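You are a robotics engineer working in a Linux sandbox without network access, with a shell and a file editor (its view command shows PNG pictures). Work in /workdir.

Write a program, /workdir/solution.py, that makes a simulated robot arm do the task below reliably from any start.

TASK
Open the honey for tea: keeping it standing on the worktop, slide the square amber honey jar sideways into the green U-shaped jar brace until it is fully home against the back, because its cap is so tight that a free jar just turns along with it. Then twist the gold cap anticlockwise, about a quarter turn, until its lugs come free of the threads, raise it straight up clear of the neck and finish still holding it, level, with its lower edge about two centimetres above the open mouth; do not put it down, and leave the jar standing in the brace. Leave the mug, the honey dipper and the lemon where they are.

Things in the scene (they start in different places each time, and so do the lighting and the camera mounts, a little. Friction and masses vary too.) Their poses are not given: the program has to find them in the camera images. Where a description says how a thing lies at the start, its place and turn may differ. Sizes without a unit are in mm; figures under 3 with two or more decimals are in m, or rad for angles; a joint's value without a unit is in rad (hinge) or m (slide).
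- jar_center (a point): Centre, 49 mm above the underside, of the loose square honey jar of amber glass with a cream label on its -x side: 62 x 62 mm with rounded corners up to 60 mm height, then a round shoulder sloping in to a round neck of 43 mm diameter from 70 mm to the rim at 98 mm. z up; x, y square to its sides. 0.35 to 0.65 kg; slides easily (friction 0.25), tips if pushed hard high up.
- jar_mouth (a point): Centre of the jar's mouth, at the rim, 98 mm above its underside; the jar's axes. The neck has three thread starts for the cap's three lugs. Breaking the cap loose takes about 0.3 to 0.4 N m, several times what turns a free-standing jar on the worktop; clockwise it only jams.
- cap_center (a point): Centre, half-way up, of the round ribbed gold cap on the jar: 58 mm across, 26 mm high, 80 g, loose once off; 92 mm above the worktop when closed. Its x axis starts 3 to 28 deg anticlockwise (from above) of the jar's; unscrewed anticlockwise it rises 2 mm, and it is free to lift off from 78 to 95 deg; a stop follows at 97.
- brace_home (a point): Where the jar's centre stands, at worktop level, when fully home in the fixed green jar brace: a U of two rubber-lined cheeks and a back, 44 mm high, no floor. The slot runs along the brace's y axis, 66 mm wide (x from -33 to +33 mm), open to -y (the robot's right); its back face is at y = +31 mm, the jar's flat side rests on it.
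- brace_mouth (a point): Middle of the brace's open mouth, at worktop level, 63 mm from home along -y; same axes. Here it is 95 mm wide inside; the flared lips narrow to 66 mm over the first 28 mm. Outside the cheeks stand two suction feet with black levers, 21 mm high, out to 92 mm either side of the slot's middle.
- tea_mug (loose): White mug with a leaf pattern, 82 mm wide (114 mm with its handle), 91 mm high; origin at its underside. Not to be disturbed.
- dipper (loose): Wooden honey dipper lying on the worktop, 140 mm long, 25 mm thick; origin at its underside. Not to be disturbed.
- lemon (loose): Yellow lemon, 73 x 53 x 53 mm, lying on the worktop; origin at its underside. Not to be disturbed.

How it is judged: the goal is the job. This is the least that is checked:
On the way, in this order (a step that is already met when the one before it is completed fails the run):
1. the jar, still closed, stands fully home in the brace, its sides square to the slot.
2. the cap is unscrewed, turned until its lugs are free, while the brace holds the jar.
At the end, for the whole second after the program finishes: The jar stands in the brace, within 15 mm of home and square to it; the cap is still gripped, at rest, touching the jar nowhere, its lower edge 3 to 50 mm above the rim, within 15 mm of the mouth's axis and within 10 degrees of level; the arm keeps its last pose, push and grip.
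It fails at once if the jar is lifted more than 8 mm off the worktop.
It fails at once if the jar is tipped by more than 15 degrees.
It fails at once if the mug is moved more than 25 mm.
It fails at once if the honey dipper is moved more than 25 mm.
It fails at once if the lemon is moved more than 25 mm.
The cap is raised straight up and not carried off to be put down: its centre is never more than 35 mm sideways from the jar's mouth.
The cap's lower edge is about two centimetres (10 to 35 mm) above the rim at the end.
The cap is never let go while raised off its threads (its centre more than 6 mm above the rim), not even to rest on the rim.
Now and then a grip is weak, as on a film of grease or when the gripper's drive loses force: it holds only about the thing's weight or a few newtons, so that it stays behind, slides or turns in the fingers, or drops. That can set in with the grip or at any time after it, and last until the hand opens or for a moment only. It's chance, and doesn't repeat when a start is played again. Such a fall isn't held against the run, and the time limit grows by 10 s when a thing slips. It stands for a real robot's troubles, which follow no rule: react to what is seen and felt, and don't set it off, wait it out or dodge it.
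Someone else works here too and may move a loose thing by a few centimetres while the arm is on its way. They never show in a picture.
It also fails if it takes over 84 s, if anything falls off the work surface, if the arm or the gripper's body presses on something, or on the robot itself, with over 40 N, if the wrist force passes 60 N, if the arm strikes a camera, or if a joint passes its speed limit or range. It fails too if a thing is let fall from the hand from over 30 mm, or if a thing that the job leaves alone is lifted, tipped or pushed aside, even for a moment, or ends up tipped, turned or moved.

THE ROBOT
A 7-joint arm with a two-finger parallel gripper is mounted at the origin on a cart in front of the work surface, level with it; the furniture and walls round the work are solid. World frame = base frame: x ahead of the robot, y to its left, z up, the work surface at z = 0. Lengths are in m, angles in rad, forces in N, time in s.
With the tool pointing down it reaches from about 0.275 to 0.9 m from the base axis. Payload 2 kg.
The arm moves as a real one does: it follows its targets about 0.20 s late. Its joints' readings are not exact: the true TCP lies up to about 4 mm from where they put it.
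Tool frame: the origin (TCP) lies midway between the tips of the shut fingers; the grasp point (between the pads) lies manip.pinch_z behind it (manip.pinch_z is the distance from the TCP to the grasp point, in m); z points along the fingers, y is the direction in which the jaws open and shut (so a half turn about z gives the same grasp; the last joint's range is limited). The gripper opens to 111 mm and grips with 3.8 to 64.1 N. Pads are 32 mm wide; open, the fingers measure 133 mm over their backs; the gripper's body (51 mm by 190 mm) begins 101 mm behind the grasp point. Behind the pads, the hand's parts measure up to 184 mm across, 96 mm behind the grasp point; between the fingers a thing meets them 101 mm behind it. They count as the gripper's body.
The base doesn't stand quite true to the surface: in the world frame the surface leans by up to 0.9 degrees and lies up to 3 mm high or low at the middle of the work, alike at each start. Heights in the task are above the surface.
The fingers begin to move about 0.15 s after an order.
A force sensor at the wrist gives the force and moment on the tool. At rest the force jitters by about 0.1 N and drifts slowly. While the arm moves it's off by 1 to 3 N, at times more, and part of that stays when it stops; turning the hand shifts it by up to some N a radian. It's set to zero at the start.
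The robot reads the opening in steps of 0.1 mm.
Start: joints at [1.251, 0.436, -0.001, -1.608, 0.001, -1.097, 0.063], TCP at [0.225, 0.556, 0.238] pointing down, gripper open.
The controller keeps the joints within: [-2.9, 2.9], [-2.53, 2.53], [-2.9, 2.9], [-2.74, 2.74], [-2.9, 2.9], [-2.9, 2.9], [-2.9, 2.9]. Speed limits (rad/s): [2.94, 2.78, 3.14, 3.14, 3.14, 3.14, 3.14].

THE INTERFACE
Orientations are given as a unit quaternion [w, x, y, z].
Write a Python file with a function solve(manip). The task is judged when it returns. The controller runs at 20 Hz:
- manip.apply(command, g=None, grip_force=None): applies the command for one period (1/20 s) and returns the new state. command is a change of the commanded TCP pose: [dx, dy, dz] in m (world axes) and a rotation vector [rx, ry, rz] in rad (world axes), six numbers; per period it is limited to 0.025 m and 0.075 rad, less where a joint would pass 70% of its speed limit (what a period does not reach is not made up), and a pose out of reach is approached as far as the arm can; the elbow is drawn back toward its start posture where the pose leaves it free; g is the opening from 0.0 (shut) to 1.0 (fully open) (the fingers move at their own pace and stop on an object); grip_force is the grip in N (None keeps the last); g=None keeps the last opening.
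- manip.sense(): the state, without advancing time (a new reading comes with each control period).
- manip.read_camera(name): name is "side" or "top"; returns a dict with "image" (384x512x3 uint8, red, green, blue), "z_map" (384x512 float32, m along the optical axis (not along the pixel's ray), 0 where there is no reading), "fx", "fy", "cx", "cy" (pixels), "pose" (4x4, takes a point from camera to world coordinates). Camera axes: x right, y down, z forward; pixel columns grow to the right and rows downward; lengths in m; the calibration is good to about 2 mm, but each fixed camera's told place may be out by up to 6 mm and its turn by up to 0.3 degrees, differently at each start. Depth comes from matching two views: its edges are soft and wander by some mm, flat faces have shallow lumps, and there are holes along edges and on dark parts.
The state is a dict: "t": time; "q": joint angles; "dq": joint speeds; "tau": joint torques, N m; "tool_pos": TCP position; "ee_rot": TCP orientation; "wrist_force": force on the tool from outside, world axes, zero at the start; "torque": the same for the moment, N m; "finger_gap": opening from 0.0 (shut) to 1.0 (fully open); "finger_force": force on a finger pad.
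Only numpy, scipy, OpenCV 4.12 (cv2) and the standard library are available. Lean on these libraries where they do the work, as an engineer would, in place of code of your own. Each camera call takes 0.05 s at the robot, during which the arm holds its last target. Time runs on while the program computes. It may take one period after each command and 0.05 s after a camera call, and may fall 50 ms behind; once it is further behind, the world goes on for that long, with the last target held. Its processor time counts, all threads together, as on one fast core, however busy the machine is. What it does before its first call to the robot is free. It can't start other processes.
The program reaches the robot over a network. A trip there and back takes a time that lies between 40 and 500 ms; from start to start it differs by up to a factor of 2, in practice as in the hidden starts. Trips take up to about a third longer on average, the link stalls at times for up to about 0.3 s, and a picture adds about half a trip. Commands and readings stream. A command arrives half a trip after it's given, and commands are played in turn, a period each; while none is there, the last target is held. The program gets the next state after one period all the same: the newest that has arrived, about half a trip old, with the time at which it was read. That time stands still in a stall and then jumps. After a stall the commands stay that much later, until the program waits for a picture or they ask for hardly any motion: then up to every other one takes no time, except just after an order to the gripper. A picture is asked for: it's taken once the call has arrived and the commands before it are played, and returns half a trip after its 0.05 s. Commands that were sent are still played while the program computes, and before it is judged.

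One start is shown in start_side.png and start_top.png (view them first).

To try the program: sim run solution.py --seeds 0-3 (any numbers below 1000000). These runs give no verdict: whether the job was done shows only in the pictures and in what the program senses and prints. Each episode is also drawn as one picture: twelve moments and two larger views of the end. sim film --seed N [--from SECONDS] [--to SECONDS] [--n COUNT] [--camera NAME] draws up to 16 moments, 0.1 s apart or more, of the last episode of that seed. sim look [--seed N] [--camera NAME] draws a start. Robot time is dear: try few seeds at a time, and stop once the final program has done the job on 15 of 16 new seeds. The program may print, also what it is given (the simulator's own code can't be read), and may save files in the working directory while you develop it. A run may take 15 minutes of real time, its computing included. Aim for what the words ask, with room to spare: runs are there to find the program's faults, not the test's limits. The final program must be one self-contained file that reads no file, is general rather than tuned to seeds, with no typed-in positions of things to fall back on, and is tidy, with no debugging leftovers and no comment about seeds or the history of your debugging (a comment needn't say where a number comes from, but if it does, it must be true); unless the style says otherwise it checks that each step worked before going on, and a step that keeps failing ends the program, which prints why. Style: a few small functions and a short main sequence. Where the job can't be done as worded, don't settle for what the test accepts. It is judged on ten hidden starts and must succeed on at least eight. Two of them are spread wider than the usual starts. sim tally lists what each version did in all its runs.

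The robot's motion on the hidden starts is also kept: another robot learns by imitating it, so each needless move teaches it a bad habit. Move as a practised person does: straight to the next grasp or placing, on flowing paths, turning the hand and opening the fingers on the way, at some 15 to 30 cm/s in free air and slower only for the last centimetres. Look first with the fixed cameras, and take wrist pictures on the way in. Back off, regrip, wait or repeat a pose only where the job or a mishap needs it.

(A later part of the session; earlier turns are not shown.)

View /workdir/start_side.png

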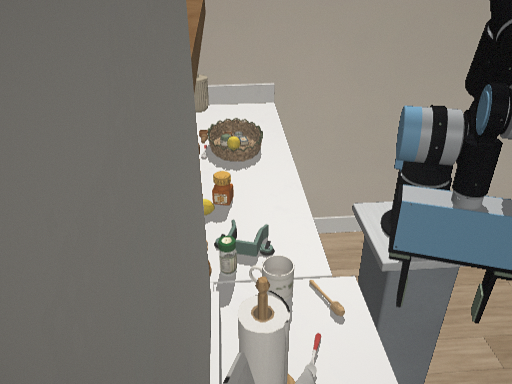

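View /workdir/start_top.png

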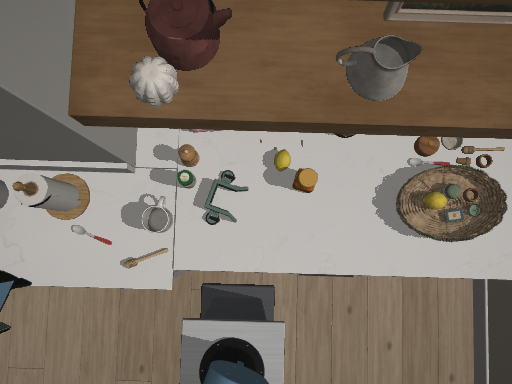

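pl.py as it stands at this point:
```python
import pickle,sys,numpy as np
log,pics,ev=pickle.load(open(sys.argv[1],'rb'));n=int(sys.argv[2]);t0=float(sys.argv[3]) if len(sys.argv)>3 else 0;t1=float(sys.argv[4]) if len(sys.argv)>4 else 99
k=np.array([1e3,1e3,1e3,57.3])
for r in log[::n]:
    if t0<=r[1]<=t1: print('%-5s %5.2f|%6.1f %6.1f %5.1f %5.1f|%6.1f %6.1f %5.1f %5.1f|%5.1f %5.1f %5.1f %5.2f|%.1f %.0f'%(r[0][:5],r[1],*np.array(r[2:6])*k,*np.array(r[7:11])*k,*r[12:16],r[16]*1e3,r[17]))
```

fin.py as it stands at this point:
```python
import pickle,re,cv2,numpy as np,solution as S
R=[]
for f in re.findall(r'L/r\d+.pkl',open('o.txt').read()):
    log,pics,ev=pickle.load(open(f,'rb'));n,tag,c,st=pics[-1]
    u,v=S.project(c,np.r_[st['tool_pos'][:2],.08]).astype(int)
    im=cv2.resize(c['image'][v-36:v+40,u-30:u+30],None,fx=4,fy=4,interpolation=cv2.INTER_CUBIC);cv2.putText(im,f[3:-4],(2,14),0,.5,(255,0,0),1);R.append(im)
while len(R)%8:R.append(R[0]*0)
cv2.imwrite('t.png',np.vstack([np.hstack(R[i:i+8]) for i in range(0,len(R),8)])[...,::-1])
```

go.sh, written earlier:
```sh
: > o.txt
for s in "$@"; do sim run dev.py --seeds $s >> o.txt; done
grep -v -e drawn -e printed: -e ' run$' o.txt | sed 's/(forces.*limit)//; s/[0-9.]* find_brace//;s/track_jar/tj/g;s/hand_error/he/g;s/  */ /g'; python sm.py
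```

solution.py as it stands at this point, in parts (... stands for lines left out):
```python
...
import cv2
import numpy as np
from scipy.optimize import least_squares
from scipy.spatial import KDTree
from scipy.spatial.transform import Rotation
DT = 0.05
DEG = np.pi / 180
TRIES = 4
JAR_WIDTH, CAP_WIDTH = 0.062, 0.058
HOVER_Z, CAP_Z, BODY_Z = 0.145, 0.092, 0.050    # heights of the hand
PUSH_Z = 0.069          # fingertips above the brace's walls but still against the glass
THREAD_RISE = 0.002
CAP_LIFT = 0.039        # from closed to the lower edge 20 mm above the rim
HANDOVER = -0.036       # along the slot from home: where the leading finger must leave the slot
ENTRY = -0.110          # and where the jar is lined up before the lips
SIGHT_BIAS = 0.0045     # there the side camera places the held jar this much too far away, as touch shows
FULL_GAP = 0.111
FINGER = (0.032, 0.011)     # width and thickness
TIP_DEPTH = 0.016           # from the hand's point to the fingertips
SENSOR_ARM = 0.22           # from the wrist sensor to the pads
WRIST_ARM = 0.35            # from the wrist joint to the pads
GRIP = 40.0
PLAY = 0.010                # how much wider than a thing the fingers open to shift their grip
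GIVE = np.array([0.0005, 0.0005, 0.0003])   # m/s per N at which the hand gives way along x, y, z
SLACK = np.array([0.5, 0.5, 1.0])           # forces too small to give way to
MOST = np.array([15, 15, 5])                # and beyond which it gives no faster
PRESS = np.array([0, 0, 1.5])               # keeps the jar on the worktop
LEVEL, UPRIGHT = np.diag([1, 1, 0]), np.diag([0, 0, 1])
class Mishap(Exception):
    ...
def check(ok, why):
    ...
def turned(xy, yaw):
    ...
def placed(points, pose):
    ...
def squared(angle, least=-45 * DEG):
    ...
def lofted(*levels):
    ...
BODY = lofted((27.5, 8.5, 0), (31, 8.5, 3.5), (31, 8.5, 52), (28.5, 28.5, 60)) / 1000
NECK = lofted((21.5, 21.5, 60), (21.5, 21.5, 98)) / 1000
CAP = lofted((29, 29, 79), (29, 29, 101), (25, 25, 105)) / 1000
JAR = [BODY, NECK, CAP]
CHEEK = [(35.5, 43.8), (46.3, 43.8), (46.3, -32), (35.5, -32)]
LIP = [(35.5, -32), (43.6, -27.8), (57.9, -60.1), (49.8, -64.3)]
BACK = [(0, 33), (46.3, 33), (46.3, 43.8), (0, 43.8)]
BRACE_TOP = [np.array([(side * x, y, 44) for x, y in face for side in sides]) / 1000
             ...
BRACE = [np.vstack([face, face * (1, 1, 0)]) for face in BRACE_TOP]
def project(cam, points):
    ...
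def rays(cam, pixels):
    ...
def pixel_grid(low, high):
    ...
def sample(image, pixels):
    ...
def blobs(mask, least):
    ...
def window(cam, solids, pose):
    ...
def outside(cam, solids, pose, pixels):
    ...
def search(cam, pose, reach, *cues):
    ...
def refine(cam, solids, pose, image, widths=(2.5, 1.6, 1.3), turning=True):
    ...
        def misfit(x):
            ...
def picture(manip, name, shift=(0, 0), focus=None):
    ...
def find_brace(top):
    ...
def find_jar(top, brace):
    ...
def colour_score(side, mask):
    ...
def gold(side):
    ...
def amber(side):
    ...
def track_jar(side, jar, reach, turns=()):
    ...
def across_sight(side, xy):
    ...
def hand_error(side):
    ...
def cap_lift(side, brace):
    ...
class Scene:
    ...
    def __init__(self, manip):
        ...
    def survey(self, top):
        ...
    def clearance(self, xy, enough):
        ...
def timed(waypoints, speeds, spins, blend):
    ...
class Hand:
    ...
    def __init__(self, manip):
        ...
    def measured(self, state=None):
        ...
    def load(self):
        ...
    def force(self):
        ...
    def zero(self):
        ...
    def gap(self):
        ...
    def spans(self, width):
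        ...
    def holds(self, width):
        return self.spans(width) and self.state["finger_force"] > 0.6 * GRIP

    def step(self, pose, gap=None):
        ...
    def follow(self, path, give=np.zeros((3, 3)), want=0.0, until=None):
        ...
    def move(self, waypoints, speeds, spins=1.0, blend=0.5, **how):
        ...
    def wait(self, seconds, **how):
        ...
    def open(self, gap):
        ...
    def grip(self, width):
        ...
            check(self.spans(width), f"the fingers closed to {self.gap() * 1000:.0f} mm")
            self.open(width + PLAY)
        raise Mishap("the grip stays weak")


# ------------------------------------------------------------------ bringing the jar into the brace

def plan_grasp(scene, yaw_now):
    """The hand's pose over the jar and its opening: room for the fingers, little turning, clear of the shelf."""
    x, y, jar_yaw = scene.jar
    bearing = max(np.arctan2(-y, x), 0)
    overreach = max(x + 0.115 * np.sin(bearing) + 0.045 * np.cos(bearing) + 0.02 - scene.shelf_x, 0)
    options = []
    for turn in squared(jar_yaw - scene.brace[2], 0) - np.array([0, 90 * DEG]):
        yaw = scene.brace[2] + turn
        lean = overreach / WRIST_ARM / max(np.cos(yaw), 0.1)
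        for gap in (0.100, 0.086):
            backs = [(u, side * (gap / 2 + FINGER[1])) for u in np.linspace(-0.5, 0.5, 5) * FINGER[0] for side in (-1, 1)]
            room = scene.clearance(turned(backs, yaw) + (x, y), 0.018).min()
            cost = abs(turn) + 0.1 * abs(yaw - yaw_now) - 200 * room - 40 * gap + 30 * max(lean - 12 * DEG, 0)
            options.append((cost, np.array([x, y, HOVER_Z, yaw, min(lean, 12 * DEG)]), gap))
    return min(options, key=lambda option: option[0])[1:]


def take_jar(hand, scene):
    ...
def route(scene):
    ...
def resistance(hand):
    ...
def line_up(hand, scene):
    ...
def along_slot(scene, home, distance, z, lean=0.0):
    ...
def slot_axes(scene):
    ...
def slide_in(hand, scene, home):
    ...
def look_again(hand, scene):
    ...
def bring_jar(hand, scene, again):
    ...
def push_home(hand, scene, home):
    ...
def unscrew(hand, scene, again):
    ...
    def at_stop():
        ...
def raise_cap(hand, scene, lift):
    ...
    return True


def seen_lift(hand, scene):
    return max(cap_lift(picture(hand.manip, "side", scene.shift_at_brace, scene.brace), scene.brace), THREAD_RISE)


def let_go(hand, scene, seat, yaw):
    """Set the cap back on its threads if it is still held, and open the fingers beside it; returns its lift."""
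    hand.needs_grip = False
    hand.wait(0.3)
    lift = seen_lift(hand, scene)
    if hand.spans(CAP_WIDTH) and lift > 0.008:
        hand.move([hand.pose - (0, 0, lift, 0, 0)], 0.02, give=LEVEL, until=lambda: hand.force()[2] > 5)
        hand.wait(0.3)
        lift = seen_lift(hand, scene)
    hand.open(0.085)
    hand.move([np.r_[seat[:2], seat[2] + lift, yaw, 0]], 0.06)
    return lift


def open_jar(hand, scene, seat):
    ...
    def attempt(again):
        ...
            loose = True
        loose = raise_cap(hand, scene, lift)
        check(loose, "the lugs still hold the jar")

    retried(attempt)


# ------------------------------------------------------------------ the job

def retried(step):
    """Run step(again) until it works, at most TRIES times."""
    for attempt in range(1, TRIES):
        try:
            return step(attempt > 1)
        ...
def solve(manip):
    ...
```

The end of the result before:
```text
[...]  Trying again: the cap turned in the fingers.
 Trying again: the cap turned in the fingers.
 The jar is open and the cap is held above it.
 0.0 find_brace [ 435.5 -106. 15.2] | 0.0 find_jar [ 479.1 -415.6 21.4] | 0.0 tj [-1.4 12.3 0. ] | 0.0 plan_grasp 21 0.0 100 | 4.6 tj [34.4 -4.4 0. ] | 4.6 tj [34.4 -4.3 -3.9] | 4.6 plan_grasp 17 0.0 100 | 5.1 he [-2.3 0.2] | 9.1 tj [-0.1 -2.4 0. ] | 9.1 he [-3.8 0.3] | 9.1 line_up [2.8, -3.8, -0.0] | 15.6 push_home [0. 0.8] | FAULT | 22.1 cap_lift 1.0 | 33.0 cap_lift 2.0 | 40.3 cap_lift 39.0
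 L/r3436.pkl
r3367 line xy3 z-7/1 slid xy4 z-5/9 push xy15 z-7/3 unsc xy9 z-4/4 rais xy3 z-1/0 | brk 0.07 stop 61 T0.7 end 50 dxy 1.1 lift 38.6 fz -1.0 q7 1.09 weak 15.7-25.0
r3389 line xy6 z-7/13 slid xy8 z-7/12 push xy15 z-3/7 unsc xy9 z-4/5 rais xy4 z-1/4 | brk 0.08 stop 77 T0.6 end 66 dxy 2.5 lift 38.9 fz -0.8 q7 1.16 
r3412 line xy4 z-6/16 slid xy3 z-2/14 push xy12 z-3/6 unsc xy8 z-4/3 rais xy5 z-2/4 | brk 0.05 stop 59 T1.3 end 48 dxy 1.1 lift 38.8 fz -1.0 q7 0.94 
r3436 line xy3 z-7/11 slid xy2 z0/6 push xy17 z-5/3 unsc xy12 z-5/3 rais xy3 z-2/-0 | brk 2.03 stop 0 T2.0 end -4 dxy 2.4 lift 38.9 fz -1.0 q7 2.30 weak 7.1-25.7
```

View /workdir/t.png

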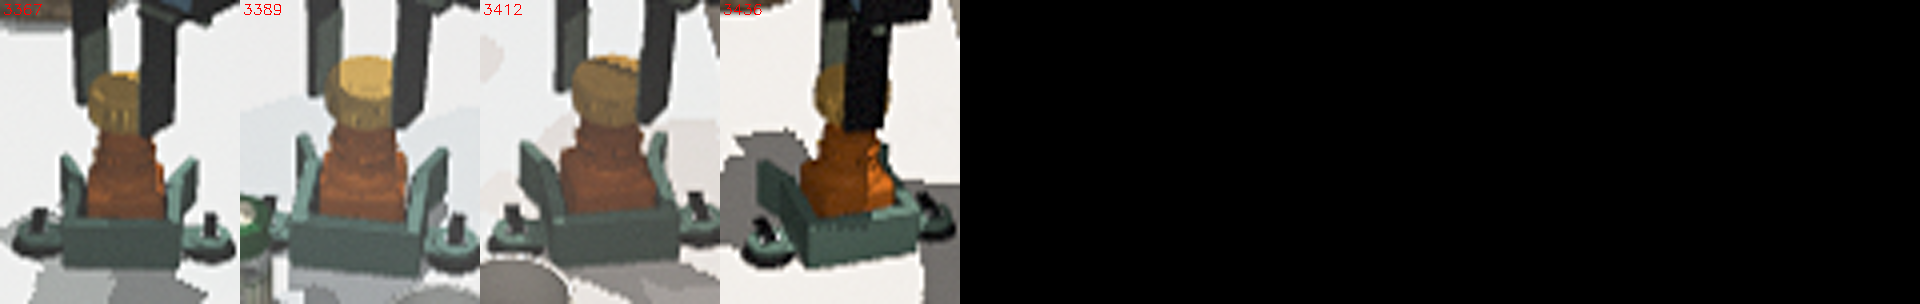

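```bash
cd /workdir && python pl.py L/r3436.pkl 4 21 42 | cut -c1-12,32-; python pl.py L/r3436.pkl 5 6 12 | cut -c1-12,32-
```

```text
unscr 21.04| 115.8| 438.4 -103.5  93.4 109.6| -1.1   0.7   0.4  0.08|57.7 40
unscr 21.23| 118.6| 438.1 -103.2  93.3 112.2| -1.5   0.5   0.7  0.08|57.7 40
unscr 21.43| 121.4| 438.1 -103.1  93.3 115.0| -1.4   0.2   1.0  0.09|57.7 40
unscr 21.65| 123.0| 438.2 -102.9  93.3 118.1| -1.2   0.1   0.9  0.08|57.7 40
unscr 21.84| 123.2| 438.0 -102.6  93.3 120.7| -1.3   0.5   0.5  0.09|57.7 40
let_g 22.04| 123.2| 437.5 -102.5  93.4 122.5| -0.3   0.2  -0.6  0.06|57.7 40
let_g 22.59| 123.2| 437.5 -102.4  93.5 123.2| -3.0  -1.3   3.3  0.10|61.5 2
let_g 22.79| 123.2| 437.7 -102.4  93.5 123.2|  0.6   0.1  -0.2  0.04|62.6 0
let_g 23.00| 123.2| 438.8 -102.2  93.5 123.2| -0.0  -0.0  -0.0 -0.00|84.5 0
let_g 23.20| 120.1| 438.1 -102.2  93.4 123.2| -0.0  -0.1  -0.3  0.01|85.0 0
let_g 23.40| 110.3| 437.9 -102.4  93.5 121.9| -0.1  -0.1   0.2 -0.00|85.0 0
let_g 23.57|  98.9| 437.8 -102.8  93.6 116.7| -0.1  -0.1   0.4 -0.00|85.0 0
let_g 23.79|  87.4| 437.9 -103.2  93.6 105.8| -0.2  -0.1  -0.6 -0.01|85.0 0
let_g 24.00|  75.9| 438.0 -103.7  93.7  94.1| -0.3  -0.2   0.4 -0.01|85.0 0
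let_g 24.19|  64.5| 438.1 -104.3  93.8  83.1| -0.2  -0.2  -0.4 -0.01|85.0 0
let_g 24.38|  53.0| 438.2 -104.8  94.0  72.2| -0.3  -0.2  -0.4 -0.02|85.0 0
let_g 24.60|  41.6| 438.3 -105.5  94.1  59.7| -0.4  -0.2   0.8 -0.03|85.0 0
let_g 24.80|  30.1| 438.4 -106.0  94.3  48.3| -0.5  -0.1  -0.5 -0.03|85.0 0
let_g 24.99|  19.6| 438.5 -106.6  94.4  37.3| -0.6  -0.1   0.3 -0.03|85.0 0
let_g 25.19|  15.4| 438.6 -107.2  94.5  26.2| -0.7  -0.1   0.2 -0.03|85.0 0
let_g 25.39|  15.2| 438.7 -107.6  94.5  18.4| -0.7  -0.1   0.5 -0.02|85.0 0
let_g 25.60|  15.2| 438.8 -107.6  94.3  15.7| -0.8  -0.0  -0.2 -0.02|83.9 0
let_g 25.79|  15.2| 438.8 -108.4  94.7  15.2|  0.1  -3.2  -1.8  0.00|58.0 40
unscr 25.99|  15.5| 438.8 -108.3  94.8  15.2| -0.3  -3.5  -1.5 -0.00|58.1 30
unscr 26.20|  18.0| 438.8 -108.2  94.8  15.3| -0.2  -4.2  -0.1  0.01|58.1 29
unscr 26.39|  22.4| 438.7 -108.1  94.7  16.4| -0.6  -4.3   1.8  0.03|58.1 29
unscr 26.60|  26.8| 438.6 -108.1  94.7  19.8| -0.6  -4.1   2.7  0.03|58.1 29
unscr 26.79|  31.2| 438.5 -108.2  94.8  23.9| -0.5  -3.4   2.1  0.02|58.1 29
unscr 27.00|  35.6| 438.4 -108.2  94.9  28.4| -0.4  -2.8   1.6  0.02|58.1 29
unscr 27.19|  40.0| 438.3 -108.3  95.0  32.7| -0.3  -2.2   1.2  0.01|58.1 29
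unscr 27.40|  44.4| 438.2 -108.3  95.1  37.2| -0.3  -1.5   0.4  0.01|58.1 29
unscr 27.57|  48.8| 438.2 -108.4  95.2  41.1| -0.3  -1.2   0.0  0.00|58.1 29
unscr 27.79|  53.2| 438.1 -108.4  95.3  45.9| -0.3  -1.0  -1.1 -0.00|58.1 29
unscr 27.98|  57.6| 438.2 -108.5  95.5  50.1| -0.3  -0.8  -1.2 -0.01|58.1 29
unscr 28.20|  61.9| 438.2 -108.4  95.6  54.8| -0.2  -0.7  -0.2 -0.01|58.1 29
unscr 28.40|  65.8| 438.3 -108.3  95.7  59.2| -0.3  -0.2   1.3 -0.01|58.1 29
unscr 28.60|  68.7| 438.2 -108.2  95.8  63.4| -0.3  -0.0   1.2 -0.02|58.1 29
unscr 28.80|  71.5| 438.1 -108.3  95.8  66.9| -0.4  -0.2   1.7 -0.02|58.1 29
unscr 29.00|  74.3| 438.2 -108.2  95.8  69.8| -0.3  -0.8   1.4 -0.01|58.1 29
unscr 29.19|  77.1| 438.2 -108.2  95.9  72.5| -0.2  -1.4   1.1 -0.01|58.1 29
unscr 29.36|  79.9| 438.1 -108.1  95.9  74.8| -0.2  -1.3   1.0 -0.02|58.1 29
unscr 29.59|  82.7| 437.8 -108.1  95.9  78.0| -0.4  -2.0   1.0  0.05|58.1 29
unscr 29.80|  85.5| 438.2 -107.8  95.9  80.4|  0.4  -1.0   0.7  0.06|58.1 29
unscr 30.00|  88.3| 438.4 -107.7  95.9  83.2|  1.0  -0.4  -0.0  0.02|58.1 29
unscr 30.20|  91.1| 437.7 -107.8  95.8  85.9| -0.4  -0.1  -0.0 -0.02|57.7 29
unscr 30.38|  93.9| 437.9 -107.8  95.9  88.5| -0.3  -0.1  -0.1 -0.02|57.7 29
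unscr 30.59|  96.7| 437.9 -107.7  95.9  91.4|  0.6   0.1  -0.4  0.01|57.7 29
unscr 30.77|  99.5| 438.2 -107.6  96.0  93.9|  1.2  -0.1  -0.2  0.13|57.7 29
unscr 31.00| 102.3| 438.6 -107.5  96.1  97.1|  2.2   0.1   0.2  0.20|57.7 29
unscr 31.20| 105.1| 438.4 -107.3  96.0  99.9|  2.6   0.2   0.4  0.19|58.0 29
unscr 31.40| 107.9| 438.2 -107.2  95.9 102.7|  2.2   0.3   0.3  0.14|58.1 29
unscr 31.60| 110.7| 438.0 -107.0  95.8 105.5|  1.5   0.3  -0.2  0.07|58.1 29
unscr 31.79| 113.5| 437.8 -106.9  95.7 108.2|  0.4  -0.0  -0.6  0.01|58.1 29
unscr 31.98| 116.3| 437.6 -106.7  95.7 110.9| -0.2  -0.0  -0.2 -0.00|57.7 29
unscr 32.19| 119.1| 437.8 -106.5  95.8 113.8| -0.2  -0.0  -0.1  0.00|57.7 29
unscr 32.39| 121.8| 437.7 -106.5  95.7 116.6| -1.4  -0.7   0.3  0.10|57.7 29
unscr 32.59| 123.1| 437.3 -106.5  95.6 119.3| -2.9  -1.5   0.2  0.24|57.7 29
let_g 32.77| 123.2| 437.2 -106.4  95.6 121.6| -3.8  -2.1   0.1  0.23|57.8 29
let_g 32.98| 123.2| 437.1 -106.2  95.7 122.9| -3.6  -1.9  -0.9  0.20|58.0 29
let_g 33.48| 123.2| 437.5 -106.1  95.8 123.2| -5.5  -2.2   1.3  0.26|57.8 40
let_g 33.68| 123.2| 439.8 -105.9  96.2 123.3|  0.0  -0.1  -0.2  0.01|73.6 0
let_g 33.88| 123.0| 439.2 -105.9  96.0 123.3| -0.0   0.0   0.2  0.01|84.9 0
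let_g 34.08| 118.2| 438.3 -106.0  95.8 123.2| -0.0   0.0   0.1  0.01|85.0 0
let_g 34.28| 107.5| 438.0 -106.2  95.8 121.1| -0.0  -0.0   0.0 -0.00|85.0 0
let_g 34.48|  96.0| 438.0 -106.5  95.8 113.6| -0.0  -0.1   0.6 -0.00|85.0 0
let_g 34.68|  84.5| 438.1 -106.4  95.5 103.0| -0.1  -0.1   0.3 -0.01|85.0 0
let_g 34.87|  73.1| 438.2 -106.5  95.4  92.7| -0.2  -0.2  -0.4 -0.02|85.0 0
let_g 35.08|  61.6| 438.2 -106.7  95.3  80.7| -0.3  -0.2   0.4 -0.02|85.0 0
let_g 35.28|  50.2| 438.3 -106.9  95.2  68.8| -0.3  -0.2  -0.6 -0.03|85.0 0
let_g 35.48|  38.7| 438.4 -107.1  95.1  57.4| -0.5  -0.2  -0.2 -0.04|85.0 0
let_g 35.67|  27.2| 438.5 -107.2  95.0  46.4| -0.5  -0.2  -0.1 -0.03|85.0 0
let_g 35.88|  17.9| 438.6 -107.4  94.9  34.4| -0.6  -0.2  -0.6 -0.03|85.0 0
let_g 36.08|  15.2| 438.7 -107.6  94.7  24.1| -0.6  -0.1  -0.2 -0.02|85.0 0
let_g 36.27|  15.2| 438.7 -107.6  94.5  17.5| -0.7  -0.1  -0.4 -0.03|85.0 0
let_g 36.48|  15.2| 438.9 -107.5  94.2  15.6| -0.7  -0.0   0.1 -0.03|77.0 0
let_g 36.68|  15.2| 438.9 -108.4  94.9  15.2| -0.4  -2.5  -1.0 -0.03|57.8 40
unscr 36.88|  15.8| 438.8 -108.3  94.8  15.2| -0.4  -3.4  -0.4 -0.02|57.8 40
unscr 37.08|  19.1| 438.7 -108.1  94.7  15.4| -0.5  -3.9  -0.1 -0.01|57.8 40
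unscr 37.28|  23.5| 438.5 -108.2  94.7  17.2| -0.7  -5.1   0.3  0.07|57.8 40
unscr 37.48|  27.9| 439.1 -108.8  94.9  20.8|  0.9  -7.1  -0.1  0.31|57.8 40
unscr 37.67|  29.4| 439.4 -109.2  95.1  24.4|  1.3  -7.6  -2.8  1.50|57.8 40
unscr 37.88|  22.2| 438.6 -109.8  95.1  27.9|  0.4  -8.5  -4.6  1.92|57.8 40
unscr 38.08|  13.7| 438.0 -109.6  95.1  26.0| -0.5  -4.7  -2.8  0.56|57.8 40
unscr 38.28|  11.7| 438.4 -109.2  95.2  18.8|  0.8  -1.2  -0.9 -0.02|57.8 40
raise 38.48|  11.7| 438.9 -109.4  94.9  13.5|  1.2  -1.8  -1.1 -0.04|57.8 40
raise 38.68|  11.7| 438.3 -109.9  95.3  11.9|  2.2  -1.6  -1.4 -0.03|57.8 40
raise 38.88|  11.7| 438.4 -110.1  98.7  11.7|  1.2  -1.3  -1.4 -0.02|57.8 40
raise 39.08|  11.7| 438.7 -110.2  99.6  11.7|  1.3  -1.0  -0.8 -0.03|57.8 40
raise 39.27|  11.7| 438.5 -110.4  99.4  11.7|  1.4  -1.0  -0.9 -0.03|57.8 40
raise 39.48|  11.7| 438.6 -110.5 100.0  11.7|  0.5  -0.7  -1.3 -0.03|57.8 40
raise 39.68|  11.7| 437.8 -110.6 106.2  11.7|  1.5  -1.5  -1.4 -0.02|57.8 40
raise 39.88|  11.7| 437.4 -110.2 117.2  11.7| -0.7  -0.0  -0.6 -0.03|57.8 40
raise 40.08|  11.7| 438.8 -110.3 127.7  11.7| -0.7  -0.0  -0.1 -0.03|57.8 40
raise 40.28|  11.7| 438.8 -110.5 130.9  11.7| -0.7  -0.1  -0.8 -0.02|57.8 40
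take_  6.02|  17.5| 481.3 -419.1 110.7  17.7|  0.0   0.1   0.4  0.00|100.0 0
take_  6.26|  17.5| 480.6 -419.7  83.6  17.5| -0.1   0.1  -0.2  0.00|100.0 0
take_  6.53|  17.5| 481.1 -419.9  65.2  17.5| -0.0   0.1   0.6  0.00|100.0 0
take_  6.78|  17.5| 480.9 -419.6  53.2  17.5| -0.1   0.1  -1.0  0.00|100.0 0
take_  7.01|  17.5| 480.9 -419.6  50.5  17.5| -0.1   0.1  -0.1  0.01|79.9 0
line_  7.28|  17.5| 480.8 -419.2  50.0  17.5|  0.1   0.9  -3.9  0.01|61.8 40
line_  7.53|  17.4| 480.6 -419.3  50.1  17.5| -0.1   0.0  -7.2  0.00|61.8 40
line_  7.78|  17.0| 480.0 -413.5  50.1  17.2| -0.2  -0.9  -5.7 -0.01|61.8 40
line_  8.02|  16.5| 481.4 -381.5  50.3  17.2| -0.4  -0.7  -3.3 -0.02|61.8 40
line_  8.28|  16.0| 480.7 -336.4  50.6  16.8| -0.6  -1.4   1.1 -0.02|61.8 40
line_  8.53|  15.5| 478.2 -293.3  50.9  16.2| -0.8  -2.8   8.3 -0.03|61.8 40
line_  8.78|  15.2| 474.0 -249.4  51.2  15.7| -0.8  -2.7  10.7 -0.04|61.8 40
line_  9.03|  15.2| 469.8 -218.7  51.4  15.5| -0.7  -1.9   8.1 -0.04|61.8 40
slide  9.50|  15.2| 468.0 -212.4  51.4  15.2| -0.1  -2.3   6.3 -0.03|61.8 40
slide  9.74|  15.2| 467.5 -211.1  51.5  15.1|  0.2  -2.4   5.6 -0.03|61.8 40
slide 10.00|  15.2| 464.0 -200.1  51.5  15.1| -0.4  -2.0   5.1 -0.03|61.8 40
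slide 10.25|  15.2| 460.7 -186.3  51.6  15.2| -0.1  -2.0   5.3 -0.01|61.8 40
slide 10.50|  15.2| 457.5 -174.7  51.7  15.2| -0.1  -1.9   5.3 -0.02|61.8 40
slide 10.75|  15.2| 455.7 -168.7  51.7  15.2| -0.1  -1.9   4.6 -0.01|61.8 40
slide 11.00|  15.2| 454.2 -163.7  51.8  15.1| -0.0  -2.0   4.9 -0.01|61.8 40
slide 11.23|  15.2| 452.9 -159.1  51.8  15.2|  0.1  -2.0   4.6 -0.01|61.8 40
slide 11.49|  15.2| 451.4 -154.0  51.8  15.2|  0.2  -1.9   3.9 -0.00|61.8 40
slide 11.75|  15.2| 449.8 -148.9  51.9  15.2|  0.1  -1.7   1.8  0.01|61.8 40
push_ 12.00|  15.2| 448.4 -144.5  51.9  15.2|  0.1  -1.1  -0.3 -0.00|61.8 40
```

```bash
cd /workdir && python - <<'E'
import pickle,glob,numpy as np
for f in sorted(glob.glob('L/r*.pkl')):
    try:
        log=pickle.load(open(f,'rb'))[0]
        v=np.array([r[17] for r in log if r[0] in('line_up','slide_in','unscrew','raise_cap')])
        print(f[2:-4],'%.1f %.1f'%(v.min(),v.max()),int(((v>24)&(v<37)).sum()),end=' | ')
    except Exception as e: pass
E
python - <<'E'
exec(open('/workdir/ed.py').read())
rep('> 0.6 * GRIP','> 0.85 * GRIP')
between('def let_go(','# ------------------------------------------------------------------ the job','''def set_back(hand, scene):
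    """Lower the loose cap onto its threads if it is still between the fingers; returns its lift."""
    hand.wait(0.3)
    lift = seen_lift(hand, scene)
    if hand.spans(CAP_WIDTH) and lift > 0.008:
        hand.move([hand.pose - (0, 0, lift, 0, 0)], 0.02, give=LEVEL, until=lambda: hand.force()[2] > 5)
        hand.wait(0.3)
        lift = seen_lift(hand, scene)
    return lift


def let_go(hand, scene, seat, loose):
    """Leave the cap on the jar and bring the open fingers beside it for a fresh grip; returns its lift."""
    hand.needs_grip = False
    lift, yaw = (set_back(hand, scene), hand.pose[3]) if loose else (THREAD_RISE, seat[3])
    hand.open(0.085)
    hand.move([np.r_[seat[:2], seat[2] + lift, yaw, 0]], 0.06)
    return lift


def open_jar(hand, scene, seat):
    """Grip, unscrew and raise the cap; after a mishap, grip anew and carry on from where the cap is."""
    loose = False

    def attempt(again):
        nonlocal loose
        lift = let_go(hand, scene, seat, loose) if again else THREAD_RISE
        hand.grip(CAP_WIDTH)
        hand.needs_grip = True
        if not loose:
            unscrew(hand, scene, again)
            loose = True
        loose = raise_cap(hand, scene, lift)
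        check(loose, "the lugs still hold the jar")

    retried(attempt)


''')
save()
E
cat > x8.py <<'E'

_u=unscrew;_l=line_up;C={}
def unscrew(hand,scene,again):
    if 'u' in C:return _u(hand,scene,again)
    C['u']=1;TAG[0]='unscrew';hand.move([hand.pose+(0,0,0,25*DEG,0)],.1,40*DEG,give=np.eye(3),want=PRESS)
def line_up(hand,scene):
    r=_l(hand,scene)
    if 'l' not in C:C['l']=1;raise Mishap('injected')
    return r
E
python mkdev.py x8.py; bash go.sh 36-37; python fin.py
```

View /workdir/t.png

```text
r1262 55.0 55.0 0 | r1263 55.0 55.0 0 | r1372 55.0 55.0 0 | r1565 0.0 40.0 0 | r1566 0.0 40.0 0 | r1569 0.0 40.0 0 | r1708 39.9 40.0 0 | r1711 0.0 40.0 0 | r1712 0.0 40.0 0 | r1714 0.0 40.0 0 | r1744 0.0 40.0 0 | r1752 39.9 39.9 0 | r1762 0.0 40.0 0 | r1770 0.0 40.0 0 | r2050 40.0 40.0 0 | r2051 9.9 40.0 0 | r2085 39.9 40.0 0 | r2104 40.0 40.0 0 | r2566 40.0 40.0 0 | r2567 39.8 39.8 0 | r2568 40.0 40.0 0 | r2569 40.0 40.0 0 | r2598 39.9 39.9 0 | r2601 40.0 40.0 0 | r2614 31.1 39.9 82 | r2617 40.0 40.0 0 | r2633 40.0 40.0 0 | r2636 40.0 40.0 0 | r2644 39.9 40.0 0 | r2652 39.7 39.8 0 | r2792 39.9 40.0 0 | r2794 40.0 40.0 0 | r2796 39.9 40.0 0 | r2797 39.9 40.0 0 | r2826 40.0 40.0 0 | r2829 39.9 40.0 0 | r2837 9.4 40.0 0 | r2850 39.9 40.0 0 | r2859 40.0 40.0 0 | r2862 40.0 40.0 0 | r2875 40.0 40.0 0 | r2878 3.3 40.0 0 | r2891 40.0 40.0 0 | r2901 40.0 40.0 0 | r2909 40.0 40.0 0 | r2917 40.0 40.0 0 | r3199 40.0 40.0 0 | r3267 40.0 40.0 0 | r3367 3.8 40.0 0 | r3389 39.9 40.0 0 | r3412 39.9 40.0 0 | r3436 29.1 40.0 137 | seed 36: ran (33.95 s, 0.28 s of it while the program computed)
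 peaks : {'wrist_N': 19.64, 'joint_speed': 0.3}
 Trying again: injected.
 Trying again: the lugs still hold the jar.
 The jar is open and the cap is held above it.
 [419.5 -45.9 -5.1] | 0.0 find_jar [ 398. -288.3 29.6] | 0.0 tj [ 2.1 -1.8 0. ] | 0.0 plan_grasp 30 0.0 100 | 4.1 tj [ 0.1 -0. 0. ] | 4.1 he [-8.5 1.2] | 7.8 tj [ 3.3 -10.6 0. ] | 7.8 he [-5.1 0.6] | 7.8 line_up [6.0, 3.9, -0.7] | 10.7 find_jar [ 413.6 -158.9 84.5] | 10.7 plan_grasp -5 0.0 100 | 12.8 tj [0.2 0.1 0. ] | 12.8 he [-6.4 0.8] | 15.8 tj [-1.6 -7.8 0. ] | 15.8 he [-5. 0.6] | 15.8 line_up [6.9, 3.3, -1.7] | 22.0 push_home [ 0. -1.2] | 32.3 cap_lift 42.0
 L/r3538.pkl
seed 37: ran (34.73 s, 0.32 s of it while the program computed)
 peaks : {'wrist_N': 23.14, 'joint_speed': 0.28}
 Trying again: injected.
 Trying again: the lugs still hold the jar.
 The jar is open and the cap is held above it.
 [446.7 -31.4 6. ] | 0.0 find_jar [ 545.6 -376.7 15.9] | 0.0 tj [ 1.8 -4.9 0. ] | 0.0 plan_grasp 16 3.1 100 | 4.7 tj [-0. -1.5 0. ] | 4.7 he [ 0.3 -0. ] | 8.9 tj [-0.4 -0.9 0. ] | 8.9 he [ 4. -0.3] | 8.9 line_up [1.1, -3.7, -5.8] | 11.8 find_jar [ 457.1 -137.8 96.2] | 11.8 plan_grasp 6 0.0 100 | 13.8 tj [-0.6 -2.9 0. ] | 13.8 he [ 1.1 -0.1] | 16.9 tj [-0.9 0.8 0. ] | 16.9 he [ 3.6 -0.3] | 16.9 line_up [-1.5, -4.8, -3.0] | 23.4 push_home [-0. 1.8] | 33.0 cap_lift 40.0
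 L/r3540.pkl
r3538 line xy5 z-6/20 slid xy2 z-5/7 push xy13 z-4/3 unsc xy9 z-7/4 rais xy2 z-7/7 | brk 0.06 stop 43 T1.8 end 32 dxy 1.8 lift 39.8 fz -0.7 q7 1.27 
r3540 line xy5 z-3/24 slid xy3 z-6/8 push xy14 z-2/4 unsc xy7 z-6/6 rais xy3 z-8/6 | brk 0.10 stop 35 T1.9 end 24 dxy 0.7 lift 39.3 fz -0.8 q7 1.02
```

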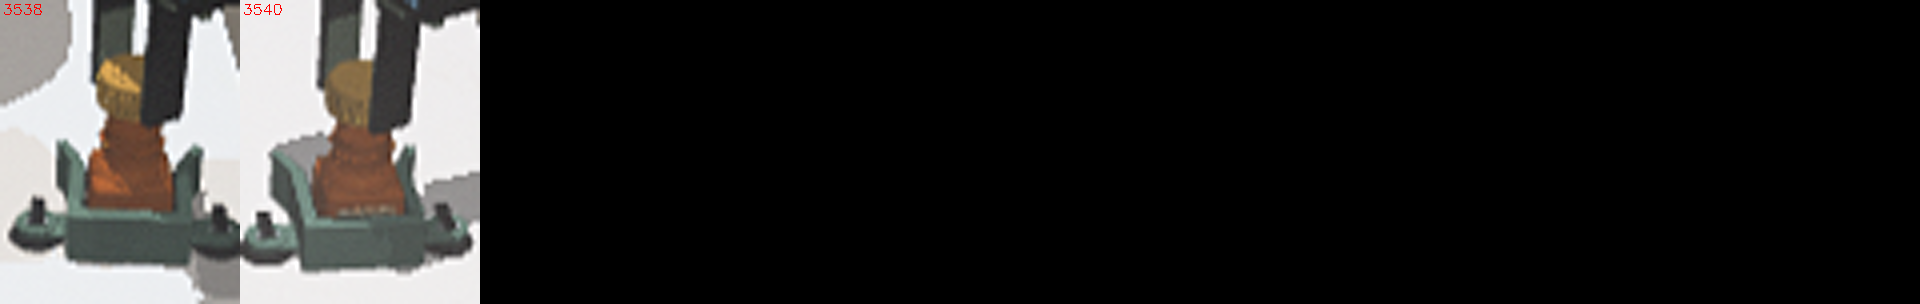

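```bash
cd /workdir && python - <<'E'
import ast,re
s=open('solution.py').read();t=ast.parse(s)
names={n.id for n in ast.walk(t) if isinstance(n,ast.Name) and isinstance(n.ctx,ast.Store)}|{n.name for n in ast.walk(t) if isinstance(n,(ast.FunctionDef,ast.ClassDef))}
print('once:',[n for n in names if len(re.findall(r'\b'+n+r'\b',s))<2])
print([(i+1,len(l)) for i,l in enumerate(s.splitlines()) if len(l)>120])
E
grep -n -i -e seed -e debug -e 'open(' solution.py
```

```text
once: ['solve']
[(420, 122)]
389:    def open(self, gap):
404:            self.open(width + PLAY)
478:        hand.open(JAR_WIDTH + PLAY)
521:    hand.open(0.086)
544:    hand.open(JAR_WIDTH + PLAY)
610:    hand.open(0.085)
```

```bash
cd /workdir && python - <<'E'
exec(open('ed.py').read())
rep("""            backs = [(u, side * (gap / 2 + FINGER[1])) for u in np.linspace(-0.5, 0.5, 5) * FINGER[0] for side in (-1, 1)]
""","""            backs = [(u * FINGER[0], v * (gap / 2 + FINGER[1])) for u in np.linspace(-0.5, 0.5, 5) for v in (-1, 1)]
""")
rep("""def plan_grasp(scene, yaw_now):
""","""def plan_grasp(scene, yaw_now):
""")
save()
E
sim run solution.py --seeds 60-75 | tee f1.txt | grep -v -e drawn -e printed: | sed 's/(forces.*limit)//'
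```

```text
seed 60: ran (24.27 s, 0.25 s of it while the program computed)
  peaks : {'wrist_N': 14.03, 'joint_speed': 0.25}
    The jar is open and the cap is held above it.
seed 61: ran (26.43 s, 0.23 s of it while the program computed)
  peaks : {'wrist_N': 18.98, 'joint_speed': 0.25}
    Trying again: the grip on the cap gave way.
    The jar is open and the cap is held above it.
seed 62: ran (23.22 s, 0.23 s of it while the program computed)
  peaks : {'wrist_N': 10.45, 'joint_speed': 0.25}
    The jar is open and the cap is held above it.
seed 63: ran (22.39 s, 0.19 s of it while the program computed)
  peaks : {'wrist_N': 12.62, 'joint_speed': 0.28}
    The jar is open and the cap is held above it.
seed 64: ran (22.69 s, 0.22 s of it while the program computed)
  peaks : {'wrist_N': 13.54, 'joint_speed': 0.34}
    The jar is open and the cap is held above it.
seed 65: ran (22.39 s, 0.23 s of it while the program computed)
  peaks : {'wrist_N': 19.28, 'joint_speed': 0.26}
    The jar is open and the cap is held above it.
seed 66: ran (23.05 s, 0.23 s of it while the program computed)
  peaks : {'wrist_N': 13.93, 'joint_speed': 0.26}
    The jar is open and the cap is held above it.
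seed 67: ran (23.83 s, 0.22 s of it while the program computed)
  peaks : {'wrist_N': 11.82, 'joint_speed': 0.26}
    The jar is open and the cap is held above it.
seed 68: ran (25.12 s, 0.23 s of it while the program computed)
  peaks : {'wrist_N': 12.11, 'joint_speed': 0.24}
    Trying again: the grip on the cap gave way.
    The jar is open and the cap is held above it.
seed 69: ran (22.57 s, 0.25 s of it while the program computed)
  peaks : {'wrist_N': 24.09, 'joint_speed': 0.26}
    The jar is open and the cap is held above it.
seed 70: ran (23.77 s, 0.33 s of it while the program computed)
  peaks : {'wrist_N': 16.38, 'joint_speed': 0.25}
    The jar is open and the cap is held above it.
seed 71: ran (22.42 s, 0.23 s of it while the program computed)
  peaks : {'wrist_N': 12.65, 'joint_speed': 0.25}
    The jar is open and the cap is held above it.
seed 72: ran (20.83 s, 0.26 s of it while the program computed)
  peaks : {'wrist_N': 10.64, 'joint_speed': 0.25}
    The jar is open and the cap is held above it.
seed 73: ran (23.57 s, 0.24 s of it while the program computed)
  peaks : {'wrist_N': 9.56, 'joint_speed': 0.28}
    The jar is open and the cap is held above it.
seed 74: ran (22.95 s, 0.23 s of it while the program computed)
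  peaks : {'wrist_N': 16.38, 'joint_speed': 0.29}
    The jar is open and the cap is held above it.
seed 75: ran (22.56 s, 0.24 s of it while the program computed)
  peaks : {'wrist_N': 11.9, 'joint_speed': 0.29}
    The jar is open and the cap is held above it.
16 run
```

```bash
cd /workdir && sim tally | tail -9; grep -o '/workdir/pics/[a-z_0-9]*.png' f1.txt | tr '\n' ' '; cp $(grep -o '/workdir/pics/[a-z_0-9]*_69.png' f1.txt) t69.png; python -c "import cv2;print(cv2.imread('t69.png').shape)"
```

View /workdir/t69.png

```text
version 14, dev.py: 16 runs, on seeds 40-55; peak wrist force 14 N, highest fall 0 mm, largest shift of a thing to be left alone 0 mm
version 15, dev.py: 2 runs, on seeds 40; peak wrist force 13 N, highest fall 0 mm, largest shift of a thing to be left alone 0 mm
version 16, dev.py: 1 runs, on seeds 43; peak wrist force 21 N, highest fall 1 mm, largest shift of a thing to be left alone 0 mm
version 17, dev.py: 1 runs, on seeds 32; peak wrist force 14 N, highest fall 0 mm, largest shift of a thing to be left alone 0 mm
version 18, dev.py: 1 runs, on seeds 33; peak wrist force 14 N, highest fall 0 mm, largest shift of a thing to be left alone 0 mm
version 19, dev.py: 1 runs, on seeds 34; peak wrist force 16 N, highest fall 21 mm, largest shift of a thing to be left alone 0 mm
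version 20, dev.py: 1 runs, on seeds 35; peak wrist force 16 N, highest fall 0 mm, largest shift of a thing to be left alone 0 mm
version 21, dev.py: 2 runs, on seeds 36-37; peak wrist force 23 N, highest fall 0 mm, largest shift of a thing to be left alone 0 mm
version 22, solution.py as it stands: 16 runs, on seeds 60-75; peak wrist force 24 N, highest fall 0 mm, largest shift of a thing to be left alone 0 mm
/workdir/pics/film_126_60.png /workdir/pics/film_126_61.png /workdir/pics/film_126_62.png /workdir/pics/film_126_63.png /workdir/pics/film_126_64.png /workdir/pics/film_126_65.png /workdir/pics/film_126_66.png /workdir/pics/film_126_67.png /workdir/pics/film_126_68.png /workdir/pics/film_126_69.png /workdir/pics/film_126_70.png /workdir/pics/film_126_71.png /workdir/pics/film_126_72.png /workdir/pics/film_126_73.png /workdir/pics/film_126_74.png /workdir/pics/film_126_75.png (1125, 1200, 3)
```

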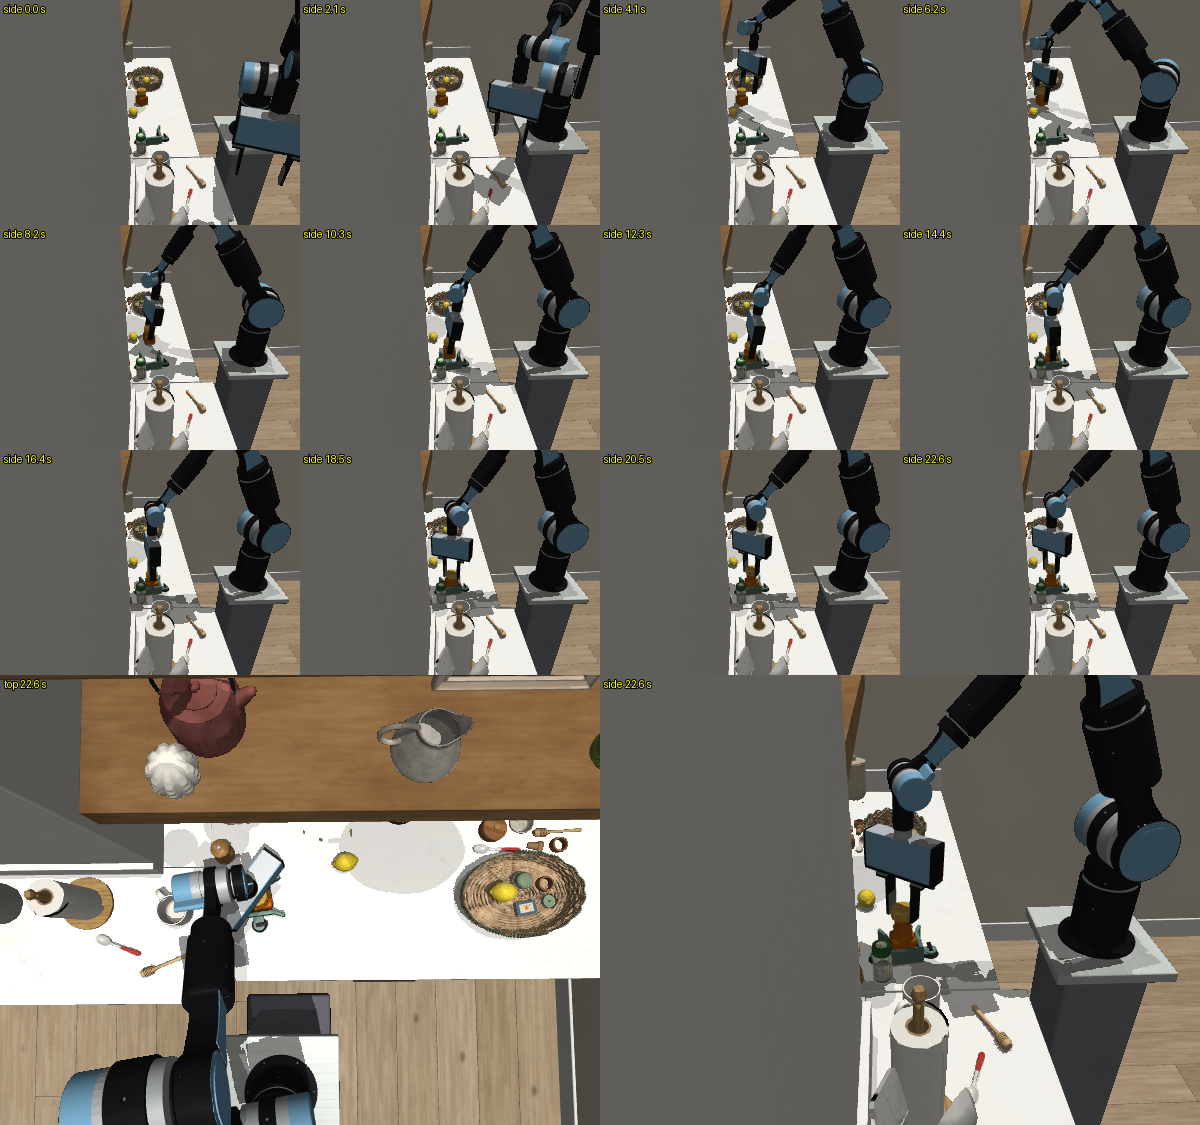

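```bash
cd /workdir && python - <<'E'
import cv2,numpy as np
R=[]
for s in range(60,76):
    im=cv2.imread(f'pics/film_126_{s}.png')[675:,600:]
    c=cv2.resize(im[190:335,260:400],None,fx=2.2,fy=2.2,interpolation=cv2.INTER_CUBIC);cv2.putText(c,str(s),(3,18),0,.6,(0,0,255),2);R.append(c)
cv2.imwrite('t.png',np.vstack([np.hstack(R[i:i+4]) for i in range(0,16,4)]))
E
```

View /workdir/t.png

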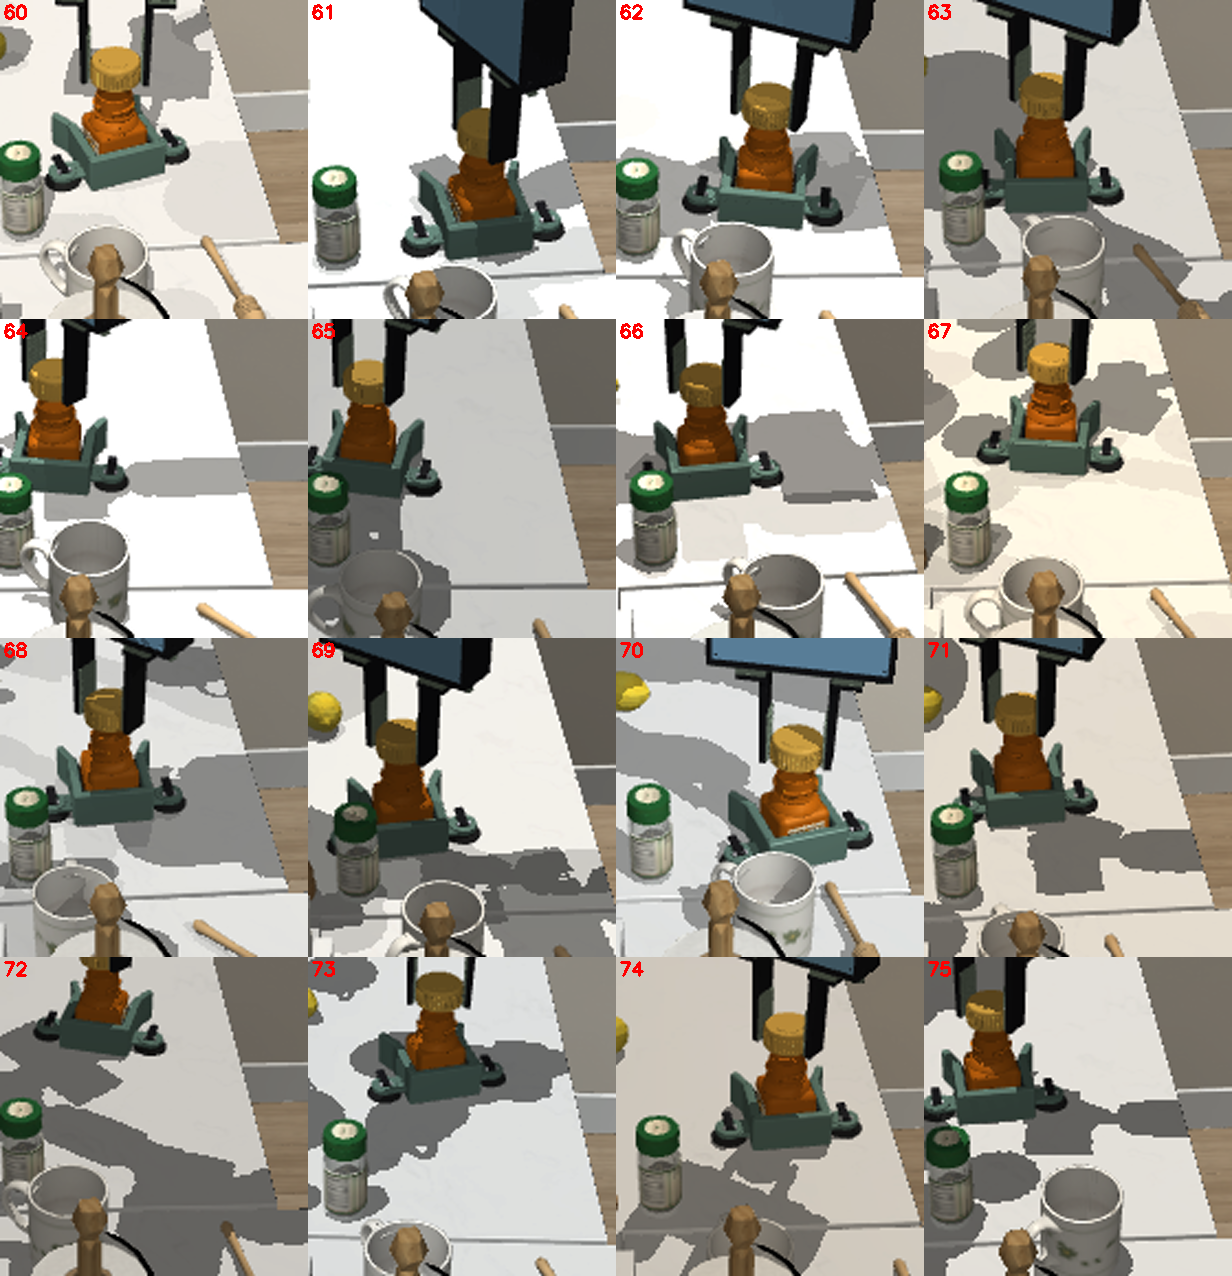

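```bash
cd /workdir && python - <<'E'
import cv2,numpy as np
R=[cv2.resize(cv2.imread(f'pics/film_126_{s}.png')[675:,600:][150:290,260:370],None,fx=5,fy=5,interpolation=cv2.INTER_CUBIC) for s in (60,72)]
cv2.imwrite('t.png',np.hstack(R))
E
```

View /workdir/t.png

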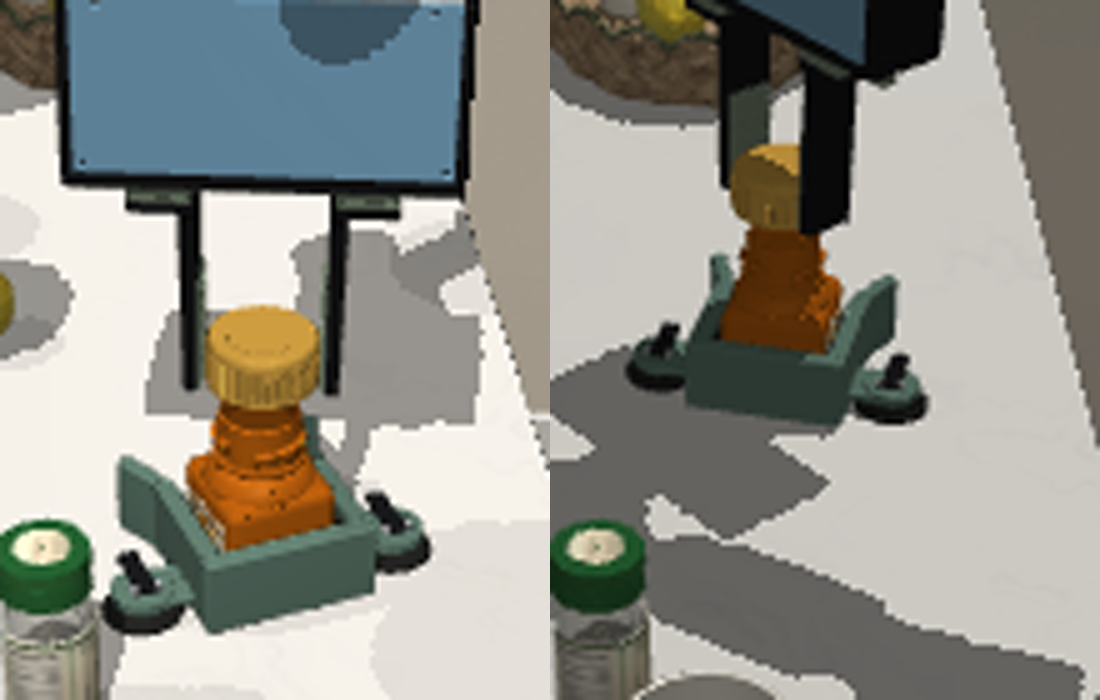

